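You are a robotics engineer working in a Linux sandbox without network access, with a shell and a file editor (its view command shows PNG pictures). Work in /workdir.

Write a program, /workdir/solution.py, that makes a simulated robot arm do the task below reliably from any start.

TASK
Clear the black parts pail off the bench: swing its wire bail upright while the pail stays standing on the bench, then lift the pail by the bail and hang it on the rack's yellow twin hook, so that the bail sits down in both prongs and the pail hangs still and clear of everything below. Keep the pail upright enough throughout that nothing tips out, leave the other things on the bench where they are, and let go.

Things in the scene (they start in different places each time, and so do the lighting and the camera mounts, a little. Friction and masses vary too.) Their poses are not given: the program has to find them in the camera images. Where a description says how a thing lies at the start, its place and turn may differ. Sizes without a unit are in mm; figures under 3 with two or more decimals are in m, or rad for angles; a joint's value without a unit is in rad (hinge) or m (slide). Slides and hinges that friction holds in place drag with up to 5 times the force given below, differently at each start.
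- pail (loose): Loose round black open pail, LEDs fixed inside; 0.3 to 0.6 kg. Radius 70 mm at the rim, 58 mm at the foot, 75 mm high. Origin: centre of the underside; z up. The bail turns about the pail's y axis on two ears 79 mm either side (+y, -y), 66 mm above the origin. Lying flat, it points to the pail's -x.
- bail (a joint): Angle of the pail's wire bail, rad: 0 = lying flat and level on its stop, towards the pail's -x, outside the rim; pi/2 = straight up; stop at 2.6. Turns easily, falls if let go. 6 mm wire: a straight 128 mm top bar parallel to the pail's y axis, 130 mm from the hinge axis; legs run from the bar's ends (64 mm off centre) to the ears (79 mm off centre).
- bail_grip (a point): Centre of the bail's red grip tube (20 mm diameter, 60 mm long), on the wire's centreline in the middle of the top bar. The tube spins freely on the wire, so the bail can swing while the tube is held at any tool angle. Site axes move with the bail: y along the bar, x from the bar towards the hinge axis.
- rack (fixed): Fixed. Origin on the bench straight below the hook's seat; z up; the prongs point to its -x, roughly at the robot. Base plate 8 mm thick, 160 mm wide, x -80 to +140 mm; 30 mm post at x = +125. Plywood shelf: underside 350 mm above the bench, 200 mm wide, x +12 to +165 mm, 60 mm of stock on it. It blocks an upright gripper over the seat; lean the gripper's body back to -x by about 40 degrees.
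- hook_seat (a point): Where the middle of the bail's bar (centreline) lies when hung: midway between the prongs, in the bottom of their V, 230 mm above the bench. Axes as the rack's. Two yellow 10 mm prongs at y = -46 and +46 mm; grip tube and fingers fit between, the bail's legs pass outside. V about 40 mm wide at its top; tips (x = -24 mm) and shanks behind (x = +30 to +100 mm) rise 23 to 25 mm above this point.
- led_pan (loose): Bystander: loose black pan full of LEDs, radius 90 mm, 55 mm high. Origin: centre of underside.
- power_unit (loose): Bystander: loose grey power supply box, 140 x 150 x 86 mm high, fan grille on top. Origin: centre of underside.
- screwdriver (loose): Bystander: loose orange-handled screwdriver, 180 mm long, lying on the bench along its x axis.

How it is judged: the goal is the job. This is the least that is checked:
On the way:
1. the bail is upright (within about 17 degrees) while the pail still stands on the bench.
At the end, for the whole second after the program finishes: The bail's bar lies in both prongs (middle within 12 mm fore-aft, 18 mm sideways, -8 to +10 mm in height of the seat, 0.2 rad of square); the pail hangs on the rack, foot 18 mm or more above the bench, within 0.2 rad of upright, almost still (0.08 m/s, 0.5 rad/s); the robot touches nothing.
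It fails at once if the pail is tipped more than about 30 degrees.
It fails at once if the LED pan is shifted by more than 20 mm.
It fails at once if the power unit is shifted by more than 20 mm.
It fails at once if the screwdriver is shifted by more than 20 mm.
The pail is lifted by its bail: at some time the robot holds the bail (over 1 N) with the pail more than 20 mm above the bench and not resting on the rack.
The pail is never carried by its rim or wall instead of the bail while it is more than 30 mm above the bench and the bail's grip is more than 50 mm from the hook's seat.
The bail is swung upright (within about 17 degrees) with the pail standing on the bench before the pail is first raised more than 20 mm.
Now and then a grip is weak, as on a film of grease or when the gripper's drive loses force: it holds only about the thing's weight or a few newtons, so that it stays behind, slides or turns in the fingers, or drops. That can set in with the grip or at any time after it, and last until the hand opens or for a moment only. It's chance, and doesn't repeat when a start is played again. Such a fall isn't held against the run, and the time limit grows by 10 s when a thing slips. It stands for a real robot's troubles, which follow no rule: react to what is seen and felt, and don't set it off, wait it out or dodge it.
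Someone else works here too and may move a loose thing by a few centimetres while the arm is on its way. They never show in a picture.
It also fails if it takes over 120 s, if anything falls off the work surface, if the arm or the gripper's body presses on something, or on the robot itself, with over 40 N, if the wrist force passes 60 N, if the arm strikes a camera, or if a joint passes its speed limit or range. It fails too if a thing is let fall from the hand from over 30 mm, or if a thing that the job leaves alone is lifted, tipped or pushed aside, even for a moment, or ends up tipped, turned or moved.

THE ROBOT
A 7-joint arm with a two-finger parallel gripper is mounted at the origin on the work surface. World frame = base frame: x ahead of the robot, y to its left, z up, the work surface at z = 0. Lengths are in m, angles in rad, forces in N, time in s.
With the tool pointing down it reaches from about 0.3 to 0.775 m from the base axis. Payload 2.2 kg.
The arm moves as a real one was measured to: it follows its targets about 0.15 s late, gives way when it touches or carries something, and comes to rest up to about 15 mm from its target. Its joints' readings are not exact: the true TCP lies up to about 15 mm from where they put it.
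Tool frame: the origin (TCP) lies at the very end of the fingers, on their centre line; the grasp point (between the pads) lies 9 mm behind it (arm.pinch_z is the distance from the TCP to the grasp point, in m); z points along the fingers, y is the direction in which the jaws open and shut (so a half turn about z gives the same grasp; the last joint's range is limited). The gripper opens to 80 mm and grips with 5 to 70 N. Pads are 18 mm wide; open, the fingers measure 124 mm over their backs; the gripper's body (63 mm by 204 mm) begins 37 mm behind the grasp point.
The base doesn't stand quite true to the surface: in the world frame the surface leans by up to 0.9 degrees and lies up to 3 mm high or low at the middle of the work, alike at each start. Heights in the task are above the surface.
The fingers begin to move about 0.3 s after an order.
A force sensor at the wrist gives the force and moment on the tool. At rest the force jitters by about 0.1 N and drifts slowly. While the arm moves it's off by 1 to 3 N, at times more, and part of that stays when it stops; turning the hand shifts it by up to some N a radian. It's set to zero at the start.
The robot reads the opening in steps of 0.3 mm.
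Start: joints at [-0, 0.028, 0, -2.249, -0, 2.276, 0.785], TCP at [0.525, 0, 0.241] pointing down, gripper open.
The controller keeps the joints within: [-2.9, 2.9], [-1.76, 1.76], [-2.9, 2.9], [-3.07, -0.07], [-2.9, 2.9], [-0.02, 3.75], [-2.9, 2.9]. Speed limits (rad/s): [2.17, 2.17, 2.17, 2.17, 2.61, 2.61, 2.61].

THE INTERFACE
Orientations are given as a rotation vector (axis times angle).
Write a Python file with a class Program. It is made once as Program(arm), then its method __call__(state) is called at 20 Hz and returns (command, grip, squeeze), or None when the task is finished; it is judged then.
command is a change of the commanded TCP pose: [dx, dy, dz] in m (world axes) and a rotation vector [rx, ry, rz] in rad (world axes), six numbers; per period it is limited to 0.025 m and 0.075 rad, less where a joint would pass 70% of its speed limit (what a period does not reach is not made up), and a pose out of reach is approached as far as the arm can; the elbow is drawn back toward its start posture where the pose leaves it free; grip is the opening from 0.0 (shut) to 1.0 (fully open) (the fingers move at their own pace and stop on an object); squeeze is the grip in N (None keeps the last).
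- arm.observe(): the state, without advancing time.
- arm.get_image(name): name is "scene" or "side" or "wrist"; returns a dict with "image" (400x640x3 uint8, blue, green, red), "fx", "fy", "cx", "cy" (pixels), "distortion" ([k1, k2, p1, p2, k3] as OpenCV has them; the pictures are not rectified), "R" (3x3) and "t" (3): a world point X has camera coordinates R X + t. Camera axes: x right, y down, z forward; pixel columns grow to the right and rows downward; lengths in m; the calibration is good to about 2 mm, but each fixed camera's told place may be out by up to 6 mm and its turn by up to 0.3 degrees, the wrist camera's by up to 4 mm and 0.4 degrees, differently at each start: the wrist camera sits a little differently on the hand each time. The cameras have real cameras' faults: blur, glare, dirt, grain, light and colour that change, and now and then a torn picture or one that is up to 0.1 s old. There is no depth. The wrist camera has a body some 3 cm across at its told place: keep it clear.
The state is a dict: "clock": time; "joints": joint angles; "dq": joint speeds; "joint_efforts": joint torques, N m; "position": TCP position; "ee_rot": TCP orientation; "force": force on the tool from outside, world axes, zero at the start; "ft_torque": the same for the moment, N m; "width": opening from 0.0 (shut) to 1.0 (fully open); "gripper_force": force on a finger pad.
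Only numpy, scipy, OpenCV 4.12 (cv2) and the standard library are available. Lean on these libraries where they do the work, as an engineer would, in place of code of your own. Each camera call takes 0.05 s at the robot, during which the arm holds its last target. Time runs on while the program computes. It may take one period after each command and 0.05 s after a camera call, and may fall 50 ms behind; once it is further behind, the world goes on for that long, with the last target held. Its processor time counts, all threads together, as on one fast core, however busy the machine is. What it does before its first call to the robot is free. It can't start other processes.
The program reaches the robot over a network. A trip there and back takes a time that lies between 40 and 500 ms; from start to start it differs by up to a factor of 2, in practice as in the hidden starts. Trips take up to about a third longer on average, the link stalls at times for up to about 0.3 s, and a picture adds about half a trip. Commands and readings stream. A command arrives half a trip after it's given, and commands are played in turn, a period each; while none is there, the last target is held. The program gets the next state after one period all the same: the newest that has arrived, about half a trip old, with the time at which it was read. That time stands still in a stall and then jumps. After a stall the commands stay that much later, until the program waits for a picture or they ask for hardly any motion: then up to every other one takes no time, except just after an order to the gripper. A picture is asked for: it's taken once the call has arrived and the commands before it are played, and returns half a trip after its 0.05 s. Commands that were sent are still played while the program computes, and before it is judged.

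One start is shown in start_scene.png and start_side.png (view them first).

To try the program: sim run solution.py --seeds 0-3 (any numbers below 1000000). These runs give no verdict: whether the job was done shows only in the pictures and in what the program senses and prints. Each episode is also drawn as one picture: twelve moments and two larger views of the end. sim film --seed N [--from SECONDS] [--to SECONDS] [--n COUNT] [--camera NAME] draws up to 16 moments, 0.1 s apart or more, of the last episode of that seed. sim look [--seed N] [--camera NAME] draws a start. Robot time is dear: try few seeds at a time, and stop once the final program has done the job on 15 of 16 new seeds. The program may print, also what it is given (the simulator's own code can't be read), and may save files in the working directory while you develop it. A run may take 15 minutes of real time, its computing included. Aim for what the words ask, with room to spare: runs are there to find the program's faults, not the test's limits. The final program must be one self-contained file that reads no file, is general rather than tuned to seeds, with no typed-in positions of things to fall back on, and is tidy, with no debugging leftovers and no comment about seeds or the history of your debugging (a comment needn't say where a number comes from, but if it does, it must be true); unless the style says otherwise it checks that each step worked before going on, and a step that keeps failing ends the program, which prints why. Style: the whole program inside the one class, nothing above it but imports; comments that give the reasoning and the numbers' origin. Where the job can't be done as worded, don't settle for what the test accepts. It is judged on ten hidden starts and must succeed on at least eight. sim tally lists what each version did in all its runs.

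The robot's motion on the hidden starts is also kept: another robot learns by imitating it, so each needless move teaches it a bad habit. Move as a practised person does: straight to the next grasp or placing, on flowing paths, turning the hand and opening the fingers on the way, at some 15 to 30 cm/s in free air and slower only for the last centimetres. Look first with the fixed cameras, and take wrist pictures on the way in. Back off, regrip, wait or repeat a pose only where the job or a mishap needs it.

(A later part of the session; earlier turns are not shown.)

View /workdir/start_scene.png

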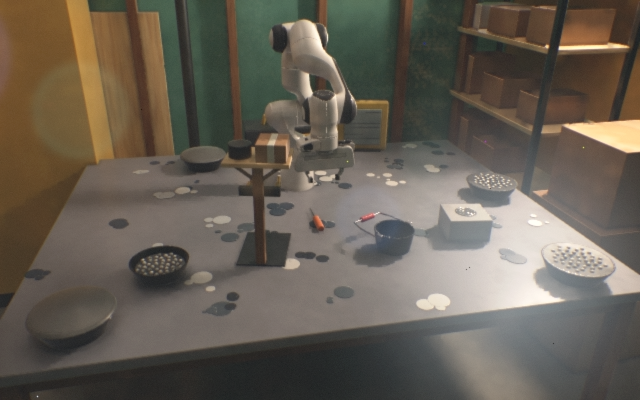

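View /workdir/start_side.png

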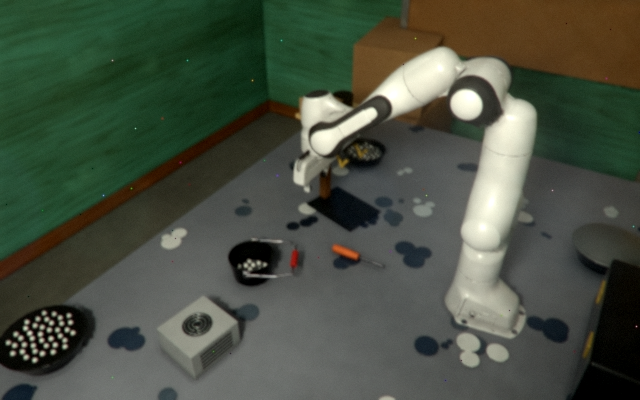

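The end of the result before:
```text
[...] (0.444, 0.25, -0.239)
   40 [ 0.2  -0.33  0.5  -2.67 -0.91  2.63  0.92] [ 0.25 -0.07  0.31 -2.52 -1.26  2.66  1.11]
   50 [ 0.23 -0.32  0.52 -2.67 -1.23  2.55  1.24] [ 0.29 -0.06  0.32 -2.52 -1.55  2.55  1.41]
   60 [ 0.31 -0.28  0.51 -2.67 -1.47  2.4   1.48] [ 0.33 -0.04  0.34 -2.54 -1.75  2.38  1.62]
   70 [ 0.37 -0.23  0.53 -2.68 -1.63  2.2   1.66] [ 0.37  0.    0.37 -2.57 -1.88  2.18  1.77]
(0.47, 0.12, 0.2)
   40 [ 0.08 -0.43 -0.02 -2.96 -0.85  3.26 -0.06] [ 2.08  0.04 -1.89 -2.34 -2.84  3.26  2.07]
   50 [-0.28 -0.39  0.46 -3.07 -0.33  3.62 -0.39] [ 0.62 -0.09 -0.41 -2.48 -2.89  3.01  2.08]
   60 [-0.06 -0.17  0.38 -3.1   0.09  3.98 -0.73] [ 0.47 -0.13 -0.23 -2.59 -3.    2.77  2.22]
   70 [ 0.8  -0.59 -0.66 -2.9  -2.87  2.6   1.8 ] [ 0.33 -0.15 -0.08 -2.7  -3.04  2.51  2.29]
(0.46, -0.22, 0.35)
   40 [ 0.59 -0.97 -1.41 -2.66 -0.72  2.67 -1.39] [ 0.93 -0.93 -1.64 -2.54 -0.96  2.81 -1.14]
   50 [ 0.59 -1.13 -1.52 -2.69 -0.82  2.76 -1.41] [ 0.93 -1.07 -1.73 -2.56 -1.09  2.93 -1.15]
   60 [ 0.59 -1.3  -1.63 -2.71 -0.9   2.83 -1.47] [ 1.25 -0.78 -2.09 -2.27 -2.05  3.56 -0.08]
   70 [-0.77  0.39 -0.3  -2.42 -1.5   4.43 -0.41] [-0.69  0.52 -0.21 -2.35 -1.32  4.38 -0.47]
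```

```bash
cd /workdir; cat > dev/exp_body.py <<'E'

import pickle, os
class Program(Vision):
    def __init__(s, arm):
        s.arm=arm; s.build(); s.grip=1.; s.sq=40; s.log=[]; s.pics=[]; s.gen=None; s.tag=''
    def __call__(s, st):
        s.st=st
        if s.gen is None:
            s.p=st['position'].copy(); s.R=Rotation.from_rotvec(st['ee_rot']).as_matrix(); s.gen=s.job()
        t=next(s.gen,None)
        if t is None:
            pickle.dump((s.log,s.pics),open('/workdir/data/exp_%d.pkl'%os.getpid(),'wb')); print('pid',os.getpid()); return None
        p,R=t; c=np.r_[p-s.p,Rotation.from_matrix(R@s.R.T).as_rotvec()]; s.p,s.R=p,R
        s.log.append((st,p,R,s.grip,s.tag))
        return c,s.grip,s.sq
    def look(s,n):
        v=s.arm.get_image(n); s.pics.append((n,dict(v),s.arm.observe(),s.tag)); return s.develop(v)
    def hand(s,g,yaw,lean):
        R=s.turn('z',yaw)@s.turn('y',-lean)@np.array([[0,1,0],[1,0,0],[0,0,-1.]])
        return g+0.007*R[:,2],R
    def run(s,f,T,guard=None):
        n=int(T*20); f0=s.st['force'].copy()
        for i in range(1,n+1):
            if guard and np.linalg.norm(s.st['force']-f0)>guard: print('guard',s.tag,s.st['force']-f0); return
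            u=i/n; yield f(u-np.sin(2*np.pi*u)/2/np.pi)
    def line(s,p,R,T,guard=None):
        p0,R0=s.p,s.R; w=Rotation.from_matrix(R@R0.T).as_rotvec()
        yield from s.run(lambda u:(p0+u*(p-p0),Rotation.from_rotvec(u*w).as_matrix()@R0),T,guard)
    def wait(s,T):
        for i in range(int(T*20)): yield s.p,s.R
    def job(s):
        vs=[s.look(n) for n in ('scene','side','wrist')]
        rack,_=s.find_rack(vs); pail,_=s.find_pail(vs,0); print(rack,pail)
        g=s.place(pail,s.tube_at(0)[None])[0]; s.grip=.7; s.tag='go'
        yield from s.line(*s.hand(g+[0,0,.07],pail[3],.1),2.6); yield from s.wait(.8)
        pail,q=s.find_pail([s.look('wrist')],0,g); print(pail,q,s.bias)
        off=s.p-s.st['position']; print('off',off)
        g=s.place(pail,s.tube_at(0)[None])[0]; s.tag='down'
        yield from s.line(*s.hand(g+off,pail[3],.1),1.0); yield from s.wait(.6)
        s.look('wrist'); s.tag='close'; s.grip=0; yield from s.wait(1.2); s.look('wrist')
        off=s.p-s.st['position']; print('off',off,s.st['width']*80); s.tag='swing'
        yield from s.run(lambda u:s.hand(s.place(pail,s.tube_at(u*np.pi/2)[None])[0]+off,pail[3],.1+u*.4),2.0)
        yield from s.wait(.6); s.look('wrist'); s.look('scene'); s.tag='carry'
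        a=s.place(pail,s.tube_at(np.pi/2)[None])[0]+off; b=s.place(rack,np.array([[-.085,0,.275]]))[0]
        c1=a+[0,0,.12]; c2=s.place(rack,np.array([[-.14,0,.275]]))[0]; c2[1]=(a[1]+b[1])/2
        L=np.radians(50)
        yield from s.run(lambda u:s.hand((1-u)**3*a+3*u*(1-u)**2*c1+3*u*u*(1-u)*c2+u**3*b,pail[3]+u*(rack[3]-pail[3]),.5+u*(L-.5)),3.6)
        yield from s.wait(1.0); s.look('wrist'); s.look('side'); s.look('scene')
        off=s.p-s.st['position']; print('off',off); s.tag='lean'
        yield from s.line(*s.hand(s.place(rack,np.array([[-.06,0,.27]]))[0]+off,rack[3],np.radians(65)),1.5); yield from s.wait(1.)
        s.look('wrist'); s.look('side'); s.look('scene'); print(s.st['joints'], s.p-s.st['position'])
E
cat dev/vis.py dev/exp_body.py > dev/exp.py; time sim run dev/exp.py --seeds 3,10; ls data pics
```

```text
seed 3: ran (25.46 s, 0.21 s of it while the program computed)
  peaks (forces smoothed over 0.04 s; joint_speed as a share of its limit): {'wrist_N': 6.98, 'joint_speed': 0.69}; upsets: ['pail was moved 25 mm at 2.9 s']
  printed:
    [ 0.59611657  0.14269665 -0.00122614 -0.24730426] [ 0.53435686 -0.16684474  0.00207244 -0.06437269]
    [ 5.23242313e-01 -1.43698545e-01  2.43827852e-04 -5.48991705e-02] 0.84375 -0.5551275757160932
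    off [ 0.00149415 -0.00057737 -0.00099222]
    off [ 0.00237343 -0.0017723   0.00117405] 19.080745341614907
    off [ 0.00668576 -0.00058094  0.01045409]
    [-1.27150808 -0.86864605  1.64981291 -2.62561796  0.01050497  3.47657791
      0.24051223] [0.0066642  0.00269446 0.01211272]
    pid 3013
seed 10: ran (23.63 s, 0.21 s of it while the program computed)
  peaks (forces smoothed over 0.04 s; joint_speed as a share of its limit): {'wrist_N': 6.83, 'joint_speed': 0.71}
  printed:
    [ 0.55158015 -0.21164345 -0.00188184  0.28336384] [ 0.59581042  0.12613422 -0.00304123 -0.54286248]
    [ 0.59313798  0.11580417  0.00393533 -0.57797226] 0.90625 -0.984111917529632
    off [ 0.00344946  0.00090484 -0.00078821]
    off [0.00276684 0.00212883 0.00011315] 19.080745341614907
    off [-0.00809503 -0.04379468  0.001574  ]
    [ 1.00755513 -0.91334337 -1.6290545  -2.64405134 -0.16239897  3.2972488
     -1.75788286] [-0.00459859 -0.04507544  0.00637386]
    pid 3014
seed 3 drawn, picture: /workdir/pics/film_14_3.png
seed 10 drawn, picture: /workdir/pics/film_14_10.png
2 run
data:
exp_3013.pkl
exp_3014.pkl
s0.pkl
s1.pkl
s10.pkl
s11.pkl
s2.pkl
s3.pkl
s4.pkl
s5.pkl
s6.pkl
s7.pkl
s8.pkl
s9.pkl

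pics:
all_scene.png
all_side.png
all_wrist.png
film_14_10.png
film_14_3.png
look_1.png
look_2.png
look_3.png
look_4.png
z.png

real	0m16.341s
user	0m0.018s
sys	0m0.013s
```

View /workdir/pics/film_14_3.png

```bash
cd /workdir; cat > dev/a.py <<'E'
import pickle,cv2,numpy as np,sys
from scipy.spatial.transform import Rotation as Ro
np.set_printoptions(precision=2,suppress=True,linewidth=220)
rows=[]
for f in (3013,3014):
    log,pics=pickle.load(open(f'data/exp_{f}.pkl','rb'))
    W=[p[1]['image'] for p in pics if p[0]=='wrist'][1:]
    rows+=[np.hstack(W[:3]),np.hstack(W[3:6])]
    for i,(st,p,R,g,tag) in enumerate(log):
        if i%(6 if f==3013 else 8)==0: print(i,tag,'%.2f'%st['clock'],(p-st['position']).round(4)*1000,Ro.from_matrix(R@Ro.from_rotvec(st['ee_rot']).as_matrix().T).as_rotvec(),'F',st['force'].round(1),'q',st['joints'],'%.1f %.0f'%(st['width']*80,st['gripper_force']))
cv2.imwrite('pics/z.png',np.vstack(rows))
E
python3 dev/a.py
```

View /workdir/pics/z.png

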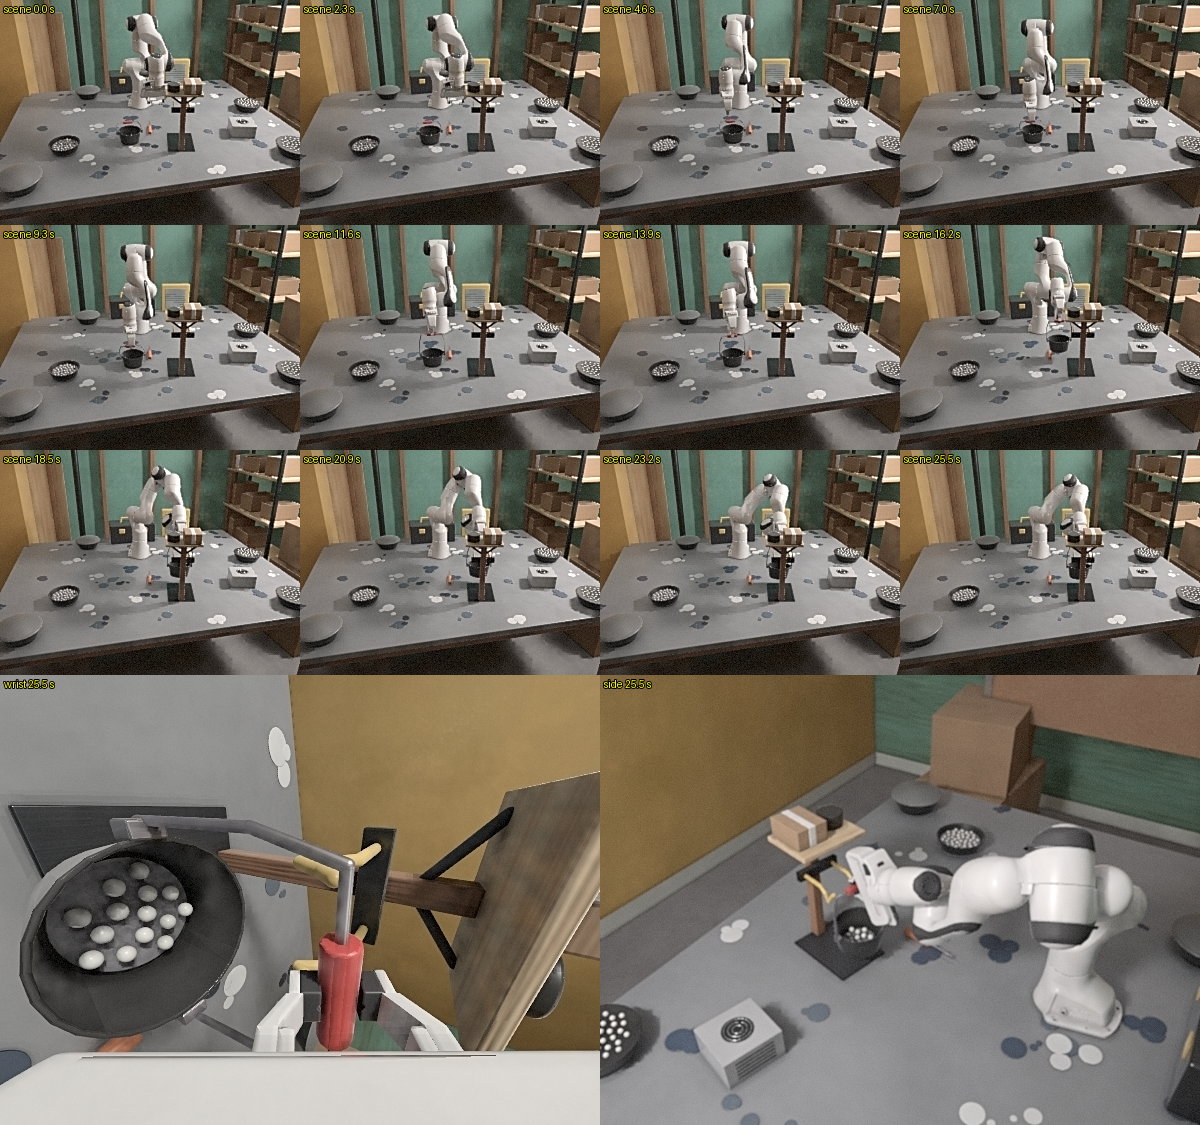

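```text
0 go 0.00 [-0. -0. -0.] [-0. -0.  0.] F [0. 0. 0.] q [-0.    0.03  0.   -2.25  0.    2.28  0.79] 80.1 0
6 go 1.93 [-1.9 -2.5 -1.7] [-0.   -0.    0.02] F [-0.1  0.  -0.1] q [-0.    0.03  0.   -2.25 -0.    2.28  0.79] 80.1 0
12 go 2.23 [-10.9 -14.4  -9.9] [-0.01 -0.01  0.14] F [-0.1  0.  -0.1] q [-0.    0.03  0.   -2.25 -0.    2.28  0.79] 80.1 0
18 go 2.52 [-27.  -37.4 -24.2] [-0.02 -0.03  0.35] F [-0.3  0.3  0.2] q [-0.    0.03 -0.   -2.25 -0.    2.28  0.76] 57.9 0
24 go 2.82 [-43.6 -56.2 -35. ] [-0.03 -0.05  0.56] F [ 0.3  0.4 -0. ] q [-0.02  0.03 -0.01 -2.29 -0.    2.3   0.61] 56.0 0
30 go 3.11 [-52.4 -64.6 -39.4] [-0.03 -0.06  0.67] F [-1.3  0.9 -0.5] q [-0.05  0.02 -0.04 -2.37 -0.01  2.38  0.34] 56.0 0
36 go 3.38 [-55.4 -70.  -43.6] [-0.04 -0.07  0.71] F [0.1 0.6 0.2] q [-0.07 -0.   -0.06 -2.45 -0.01  2.46  0.06] 56.0 0
42 go 3.69 [-36.6 -44.4 -27.4] [-0.03 -0.06  0.51] F [0.4 0.1 0.1] q [-0.12 -0.01 -0.12 -2.56 -0.01  2.58 -0.38] 56.0 0
48 go 4.02 [-14.7 -19.4 -12.4] [-0.01 -0.04  0.25] F [ 0.4 -0.9 -0.2] q [-0.17 -0.01 -0.15 -2.63  0.01  2.68 -0.8 ] 56.0 0
54 go 4.32 [-1.8 -5.6 -4.4] [-0.01 -0.03  0.08] F [-0.  -0.2 -0.2] q [-0.2  -0.01 -0.16 -2.66  0.05  2.73 -1.05] 56.0 0
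60 go 4.58 [ 1.5 -0.9 -1.2] [-0.01 -0.02  0.02] F [-0.2  0.  -0.1] q [-0.21 -0.   -0.16 -2.67  0.07  2.74 -1.13] 56.0 0
66 go 4.92 [ 1.5 -0.6 -1. ] [-0.01 -0.02  0.01] F [-0.2  0.2 -0.3] q [-0.22 -0.   -0.15 -2.67  0.07  2.74 -1.15] 56.0 0
72 down 5.83 [ 0.7  1.5 -7.6] [-0.01 -0.02  0.01] F [-0.1  0.  -0.2] q [-0.25 -0.   -0.12 -2.67  0.07  2.74 -1.15] 56.0 0
78 down 6.12 [ -4.3  12.3 -44.6] [-0.01 -0.02  0.01] F [-0.1  0.  -0.3] q [-0.25 -0.   -0.12 -2.67  0.07  2.74 -1.15] 56.0 0
84 down 6.40 [ -5.5  16.7 -64.1] [-0.01 -0.02  0.02] F [ 0.3  0.3 -0.2] q [-0.26  0.02 -0.11 -2.68  0.08  2.77 -1.15] 56.0 0
90 down 6.69 [  1.    4.4 -29.7] [-0.01 -0.02  0.01] F [-0.2  1.  -0.6] q [-0.26  0.11 -0.07 -2.71  0.14  2.88 -1.18] 56.0 0
96 down 6.94 [ 4.  -2.2 -1.5] [-0.01 -0.03  0.01] F [-0.3  0.3 -1. ] q [-0.28  0.2  -0.03 -2.71  0.18  2.97 -1.21] 56.0 0
102 close 7.96 [ 3.  -1.6  1.4] [-0.01 -0.02  0.01] F [-0.2 -0.1 -0.3] q [-0.31  0.21  0.   -2.71  0.18  2.99 -1.21] 56.0 0
108 close 8.28 [ 3.  -1.6  1.4] [-0.01 -0.02  0.01] F [-0.3 -0.  -0.3] q [-0.31  0.21  0.   -2.71  0.18  2.99 -1.21] 56.0 0
114 close 8.57 [ 3.  -1.7  1.4] [-0.01 -0.02  0.01] F [-0.1 -0.1 -0.3] q [-0.31  0.21  0.   -2.71  0.18  2.99 -1.21] 49.9 0
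120 close 8.87 [ 2.7 -1.7  1.3] [-0.01 -0.02  0.01] F [-0.3 -0.2 -0.3] q [-0.32  0.21  0.01 -2.71  0.18  2.99 -1.21] 21.3 0
126 swing 9.71 [ 3.3 -2.8  3.9] [-0.01 -0.02  0.01] F [-0.6  0.2 -0.7] q [-0.34  0.21  0.02 -2.71  0.18  2.99 -1.21] 19.1 40
132 swing 10.03 [ 4.2 -2.9 17.2] [-0.01 -0.04  0.01] F [-0.6  0.2 -0.7] q [-0.34  0.21  0.02 -2.71  0.18  2.99 -1.21] 19.1 40
138 swing 10.26 [14.7 -2.8 55.4] [-0.02 -0.12  0.01] F [-0.7  0.3 -0.9] q [-0.34  0.21  0.03 -2.71  0.17  2.99 -1.21] 19.1 40
144 swing 10.57 [45.9 -3.5 95.6] [-0.02 -0.22  0.01] F [-1.4  0.6 -1.7] q [-0.36  0.19  0.05 -2.71  0.17  2.99 -1.21] 19.1 40
150 swing 10.94 [72.7 -2.1 72.8] [-0.01 -0.21  0.01] F [-1.3  0.3 -1. ] q [-0.4   0.07  0.11 -2.72  0.29  2.99 -1.3 ] 19.1 40
156 swing 11.24 [75.3 -1.3 31.7] [-0.   -0.16  0.01] F [-0.8  0.4 -1.8] q [-0.4  -0.02  0.13 -2.7   0.4   2.99 -1.37] 19.1 40
162 swing 11.53 [43.7 -3.8  4.7] [-0.02 -0.09  0.01] F [-0.5  0.5 -2.8] q [-0.36 -0.    0.13 -2.61  0.53  2.99 -1.46] 19.1 40
168 swing 11.83 [14.5 -3.1  1.3] [-0.02 -0.04  0.  ] F [-0.1  0.6 -1.5] q [-0.35  0.06  0.15 -2.53  0.66  3.02 -1.56] 19.1 40
174 swing 12.13 [ 4.8 -2.7  1.7] [-0.02 -0.02  0.  ] F [-0.2  0.7 -0.6] q [-0.35  0.08  0.15 -2.5   0.7   3.03 -1.6 ] 19.1 40
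180 carry 13.60 [ 4.8 -2.7  2.5] [-0.02 -0.02  0.  ] F [-0.4  0.3 -1.1] q [-0.35  0.08  0.16 -2.5   0.7   3.03 -1.6 ] 19.1 40
186 carry 13.82 [ 4.7 -2.5  9.5] [-0.02 -0.03 -0.  ] F [-0.4  0.2 -1.1] q [-0.35  0.08  0.16 -2.5   0.7   3.03 -1.6 ] 19.1 40
192 carry 14.20 [ 3.8  0.  26.8] [-0.02 -0.05 -0.01] F [-0.6  0.5 -2.4] q [-0.35  0.08  0.16 -2.5   0.7   3.03 -1.6 ] 19.1 40
198 carry 14.51 [-0.4 10.9 50.3] [-0.03 -0.08 -0.03] F [-0.7  0.4 -7. ] q [-0.35  0.08  0.16 -2.5   0.7   3.03 -1.6 ] 19.1 40
204 carry 14.78 [-11.1  38.4  62.2] [-0.02 -0.12 -0.06] F [-0.1 -0.4 -7.3] q [-0.35  0.07  0.16 -2.5   0.7   3.03 -1.6 ] 19.1 40
210 carry 14.93 [-25.   83.   60.8] [-0.03 -0.15 -0.09] F [-0.2 -0.8 -6.2] q [-0.34  0.04  0.16 -2.5   0.69  3.03 -1.58] 19.1 40
216 carry 15.37 [-24.  113.5  29.7] [-0.04 -0.16 -0.09] F [ 0.2  1.7 -5.6] q [-0.3  -0.07  0.16 -2.58  0.63  3.06 -1.44] 19.1 40
222 carry 15.71 [-16.1 139.   15.6] [-0.04 -0.17 -0.1 ] F [ 1.  -1.1 -6.3] q [-0.29 -0.13  0.24 -2.65  0.56  3.13 -1.27] 19.1 40
228 carry 15.96 [ -0.5 133.    6.4] [-0.05 -0.16 -0.1 ] F [ 0.5 -0.3 -6.5] q [-0.4  -0.19  0.48 -2.73  0.47  3.22 -1.03] 19.1 40
234 carry 16.29 [14.9 95.8  5.4] [-0.05 -0.13 -0.09] F [-0.5 -0.1 -5.4] q [-0.71 -0.27  0.97 -2.76  0.47  3.28 -0.79] 19.1 40
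240 carry 16.61 [21.  53.7  9. ] [-0.05 -0.09 -0.06] F [-0.4  0.2 -5.9] q [-0.92 -0.39  1.32 -2.74  0.46  3.3  -0.56] 19.1 40
246 carry 16.88 [16.  24.2  7.4] [-0.04 -0.05 -0.05] F [ 0.2  1.2 -7.3] q [-1.01 -0.47  1.47 -2.7   0.43  3.29 -0.42] 19.1 40
252 carry 17.21 [9.9 4.7 7.7] [-0.03 -0.03 -0.03] F [ 0.1  0.3 -6.6] q [-1.05 -0.55  1.53 -2.66  0.37  3.27 -0.29] 19.1 40
258 carry 17.46 [7.7 1.  7.6] [-0.02 -0.03 -0.02] F [-0.1  0.1 -6.6] q [-1.06 -0.57  1.54 -2.66  0.32  3.26 -0.23] 19.1 40
264 carry 17.81 [ 7.  -0.  10.1] [-0.02 -0.03 -0.02] F [-0.1  0.2 -6.6] q [-1.07 -0.57  1.54 -2.66  0.25  3.26 -0.17] 19.1 40
270 lean 19.91 [ 5.7 -1.1  9.5] [-0.02 -0.03 -0.02] F [-0.   0.1 -6.5] q [-1.08 -0.57  1.51 -2.66  0.11  3.26 -0.05] 19.1 40
276 lean 20.17 [10.2 -2.1 10.5] [-0.03 -0.06 -0.02] F [ 0.2  0.1 -6.4] q [-1.08 -0.57  1.51 -2.66  0.11  3.26 -0.05] 19.1 40
282 lean 20.50 [21.3 -4.6 13.4] [-0.05 -0.15 -0.02] F [-0.2  0.2 -6.3] q [-1.08 -0.57  1.51 -2.66  0.09  3.26 -0.03] 19.1 40
288 lean 20.73 [31.4 -3.9 16.3] [-0.07 -0.24 -0.01] F [-0.9  0.3 -6.7] q [-1.09 -0.58  1.51 -2.66  0.06  3.26  0.  ] 19.1 40
294 lean 21.08 [25.4 -2.1 13.4] [-0.07 -0.2  -0.01] F [-0.5  0.2 -6.4] q [-1.16 -0.65  1.56 -2.65  0.04  3.34  0.07] 19.1 40
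300 lean 21.41 [13.3  1.8 11.8] [-0.04 -0.11 -0.  ] F [-0.1  0.5 -6.3] q [-1.24 -0.77  1.63 -2.64  0.04  3.44  0.15] 19.1 40
306 lean 21.72 [ 7.5  3.6 10.6] [-0.01 -0.06  0.01] F [ 0.1  0.  -6.1] q [-1.27 -0.85  1.65 -2.63  0.04  3.47  0.2 ] 19.1 40
312 lean 22.01 [ 6.9  3.  11. ] [-0.01 -0.05  0.01] F [-0.   0.2 -6.6] q [-1.27 -0.87  1.65 -2.63  0.02  3.47  0.23] 19.1 40
0 go 0.00 [-0.  0. -0.] [-0. -0.  0.] F [0. 0. 0.] q [-0.    0.03  0.   -2.25  0.    2.28  0.79] 80.1 0
8 go 1.76 [-1.3  6.2 -3.7] [-0.   -0.    0.03] F [-0.  0. -0.] q [-0.    0.03  0.   -2.25 -0.    2.28  0.79] 80.1 0
16 go 2.16 [ -6.6  32.2 -19.7] [-0.02 -0.01  0.18] F [ 0.3 -0.5  0.3] q [ 0.    0.03  0.01 -2.25 -0.    2.28  0.78] 58.2 0
24 go 2.55 [-10.6  58.5 -36.5] [-0.03 -0.04  0.35] F [ 0.5 -0.6  1. ] q [ 0.03  0.04  0.03 -2.28 -0.01  2.31  0.73] 56.0 0
32 go 2.95 [-11.3  65.  -40.5] [-0.04 -0.04  0.4 ] F [0.2 0.4 0.1] q [ 0.08  0.07  0.08 -2.33 -0.05  2.4   0.61] 56.0 0
40 go 3.36 [ -5.8  42.9 -27.3] [-0.02 -0.03  0.29] F [ 0.2 -0.4 -1.2] q [ 0.16  0.14  0.13 -2.36 -0.12  2.52  0.48] 56.0 0
48 go 3.76 [ 0.3 14.5 -9.2] [-0.01 -0.02  0.12] F [ 1.  -0.4  1. ] q [ 0.22  0.2   0.14 -2.37 -0.18  2.59  0.39] 56.0 0
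56 go 4.15 [ 4.   0.7 -1.2] [-0.   -0.02  0.03] F [ 0.   0.2 -0.1] q [ 0.25  0.22  0.14 -2.37 -0.2   2.62  0.34] 56.0 0
64 go 4.56 [ 3.5  0.8 -0.8] [ 0.   -0.01  0.02] F [ 0.  -0.3 -0. ] q [ 0.27  0.22  0.12 -2.37 -0.2   2.62  0.33] 56.0 0
72 down 5.53 [ 3.4  0.9 -6.5] [ 0.01 -0.01  0.01] F [-0.  -0.1 -0.2] q [ 0.3   0.22  0.09 -2.37 -0.2   2.62  0.33] 56.0 0
80 down 5.95 [  5.5  -2.8 -50.1] [ 0.01 -0.01 -0.01] F [-0.  -0.   0.1] q [ 0.3   0.22  0.08 -2.37 -0.2   2.62  0.33] 56.0 0
88 down 6.36 [  6.7  -0.3 -31.6] [ 0.   -0.02 -0.02] F [ 0.4  0.1 -0.9] q [ 0.33  0.29  0.05 -2.37 -0.2   2.69  0.33] 56.0 0
96 down 6.72 [5.1 1.9 0.6] [-0.   -0.02 -0.01] F [ 0.2 -0.2 -0.4] q [ 0.35  0.38  0.02 -2.35 -0.2   2.77  0.33] 56.0 0
104 close 7.62 [3.2 1.6 0.2] [ 0.   -0.02 -0.02] F [ 0.  -0.2  0.1] q [ 0.37  0.38 -0.   -2.35 -0.2   2.77  0.33] 56.0 0
112 close 8.02 [3.1 1.8 0.2] [ 0.   -0.01 -0.02] F [-0.  -0.2 -0. ] q [ 0.37  0.38 -0.01 -2.35 -0.2   2.77  0.33] 51.8 0
120 close 8.43 [2.8 2.1 0.1] [ 0.01 -0.01 -0.02] F [-0.5 -0.5  0.4] q [ 0.38  0.38 -0.02 -2.35 -0.2   2.77  0.33] 19.1 40
128 swing 9.21 [2.1 3.3 3.5] [ 0.   -0.02 -0.01] F [-0.4 -0.4 -0.6] q [ 0.4   0.38 -0.03 -2.35 -0.2   2.77  0.33] 19.1 40
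136 swing 9.62 [ 7.  -0.1 37.9] [-0.03 -0.07 -0.01] F [-0.4 -0.8 -0.8] q [ 0.4   0.38 -0.03 -2.35 -0.2   2.77  0.33] 19.1 40
144 swing 10.03 [ 30.7 -26.5  77.1] [-0.1  -0.14 -0.01] F [-1.3 -0.5 -1.9] q [ 0.46  0.34 -0.09 -2.35 -0.23  2.77  0.37] 19.1 40
152 swing 10.43 [ 53.8 -40.4  40.8] [-0.11 -0.13 -0.02] F [ 1.  -0.9 -1.5] q [ 0.52  0.21 -0.19 -2.35 -0.42  2.72  0.48] 19.1 40
160 swing 10.82 [ 32.1 -19.1   5.8] [-0.06 -0.06 -0.02] F [ 0.  -0.6 -1.9] q [ 0.52  0.19 -0.27 -2.28 -0.59  2.7   0.55] 19.1 40
168 swing 11.12 [10.  -4.3  0.6] [-0.02 -0.02 -0.02] F [ 0.5 -0.1  0.3] q [ 0.52  0.23 -0.29 -2.23 -0.66  2.7   0.59] 19.1 40
176 carry 11.61 [ 4.7 -1.   0.1] [-0.01 -0.01 -0.01] F [-0.4 -0.5  0.4] q [ 0.51  0.24 -0.3  -2.22 -0.68  2.7   0.6 ] 19.1 40
184 carry 12.96 [ 4.4 -0.8  4.5] [-0.01 -0.02 -0.  ] F [0.  0.1 0.1] q [ 0.51  0.24 -0.3  -2.22 -0.69  2.7   0.61] 19.1 40
192 carry 13.41 [ 1.5 -3.7 25.1] [-0.02 -0.04  0.05] F [-0.   0.1 -1.1] q [ 0.51  0.24 -0.29 -2.21 -0.69  2.7   0.61] 19.1 40
200 carry 13.82 [-17.6 -22.3  54.4] [-0.03 -0.08  0.16] F [ 0.1 -0.6 -7.3] q [ 0.5   0.24 -0.29 -2.21 -0.72  2.7   0.61] 19.1 40
208 carry 14.19 [-59.  -68.5  47.3] [-0.03 -0.11  0.27] F [ 0.5 -0.3 -6.1] q [ 0.48  0.16 -0.28 -2.24 -0.78  2.71  0.58] 19.1 40
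216 carry 14.62 [ -72.9 -109.8   21.1] [-0.01 -0.13  0.3 ] F [ 1.5  1.5 -6.9] q [ 0.37 -0.01 -0.3  -2.42 -0.96  2.85  0.48] 19.1 40
224 carry 15.03 [ -41.7 -115.1    7.5] [-0.   -0.13  0.27] F [ 0.5  0.8 -6.2] q [ 0.16 -0.16 -0.39 -2.62 -1.17  3.15  0.28] 19.1 40
232 carry 15.42 [ -10.7 -110.     2.8] [ 0.03 -0.12  0.24] F [ 0.4  1.  -5.2] q [ 0.37 -0.22 -0.84 -2.69 -1.17  3.31 -0.08] 19.1 40
240 carry 15.82 [ -0.1 -75.9  -2.5] [ 0.05 -0.08  0.2 ] F [ 0.9 -1.7 -6.3] q [ 0.77 -0.41 -1.39 -2.67 -1.13  3.27 -0.44] 19.1 40
248 carry 16.23 [ -1.1 -48.8   1. ] [ 0.03 -0.06  0.12] F [ 0.3 -0.8 -5.7] q [ 0.88 -0.65 -1.54 -2.64 -1.    3.14 -0.78] 19.1 40
256 carry 16.61 [ -5.  -43.2   0.4] [ 0.01 -0.05  0.1 ] F [ 0.4  0.  -5.9] q [ 0.89 -0.69 -1.55 -2.63 -0.87  3.12 -0.94] 19.1 40
264 carry 17.02 [ -7.6 -42.7   1.3] [-0.01 -0.05  0.09] F [ 0.  -0.1 -6. ] q [ 0.9  -0.69 -1.54 -2.64 -0.73  3.12 -1.05] 19.1 40
272 lean 18.72 [ -8.6 -46.    2.9] [-0.01 -0.07  0.08] F [ 0.2 -0.3 -6. ] q [ 0.9  -0.66 -1.5  -2.66 -0.52  3.12 -1.22] 19.1 40
280 lean 19.12 [ -3.  -57.7   2.4] [ 0.01 -0.16  0.07] F [ 0.2  0.2 -6.1] q [ 0.9  -0.66 -1.49 -2.66 -0.47  3.12 -1.27] 19.1 40
288 lean 19.52 [  4.6 -61.3   1.9] [ 0.05 -0.23  0.09] F [-0.2 -0.6 -5.7] q [ 0.91 -0.67 -1.52 -2.67 -0.38  3.19 -1.38] 19.1 40
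296 lean 19.90 [  2.2 -51.2   5. ] [ 0.03 -0.17  0.08] F [ 0.3 -0.6 -5.9] q [ 0.97 -0.78 -1.61 -2.66 -0.33  3.27 -1.53] 19.1 40
304 lean 20.30 [ -3.1 -46.4   4.1] [-0.01 -0.09  0.07] F [ 0.4  0.  -6.1] q [ 1.   -0.9  -1.64 -2.64 -0.28  3.29 -1.65] 19.1 40
312 lean 20.69 [ -3.9 -45.3   6.9] [-0.02 -0.09  0.07] F [ 0.1 -0.4 -6.2] q [ 1.01 -0.91 -1.64 -2.64 -0.21  3.3  -1.72] 19.1 40
```

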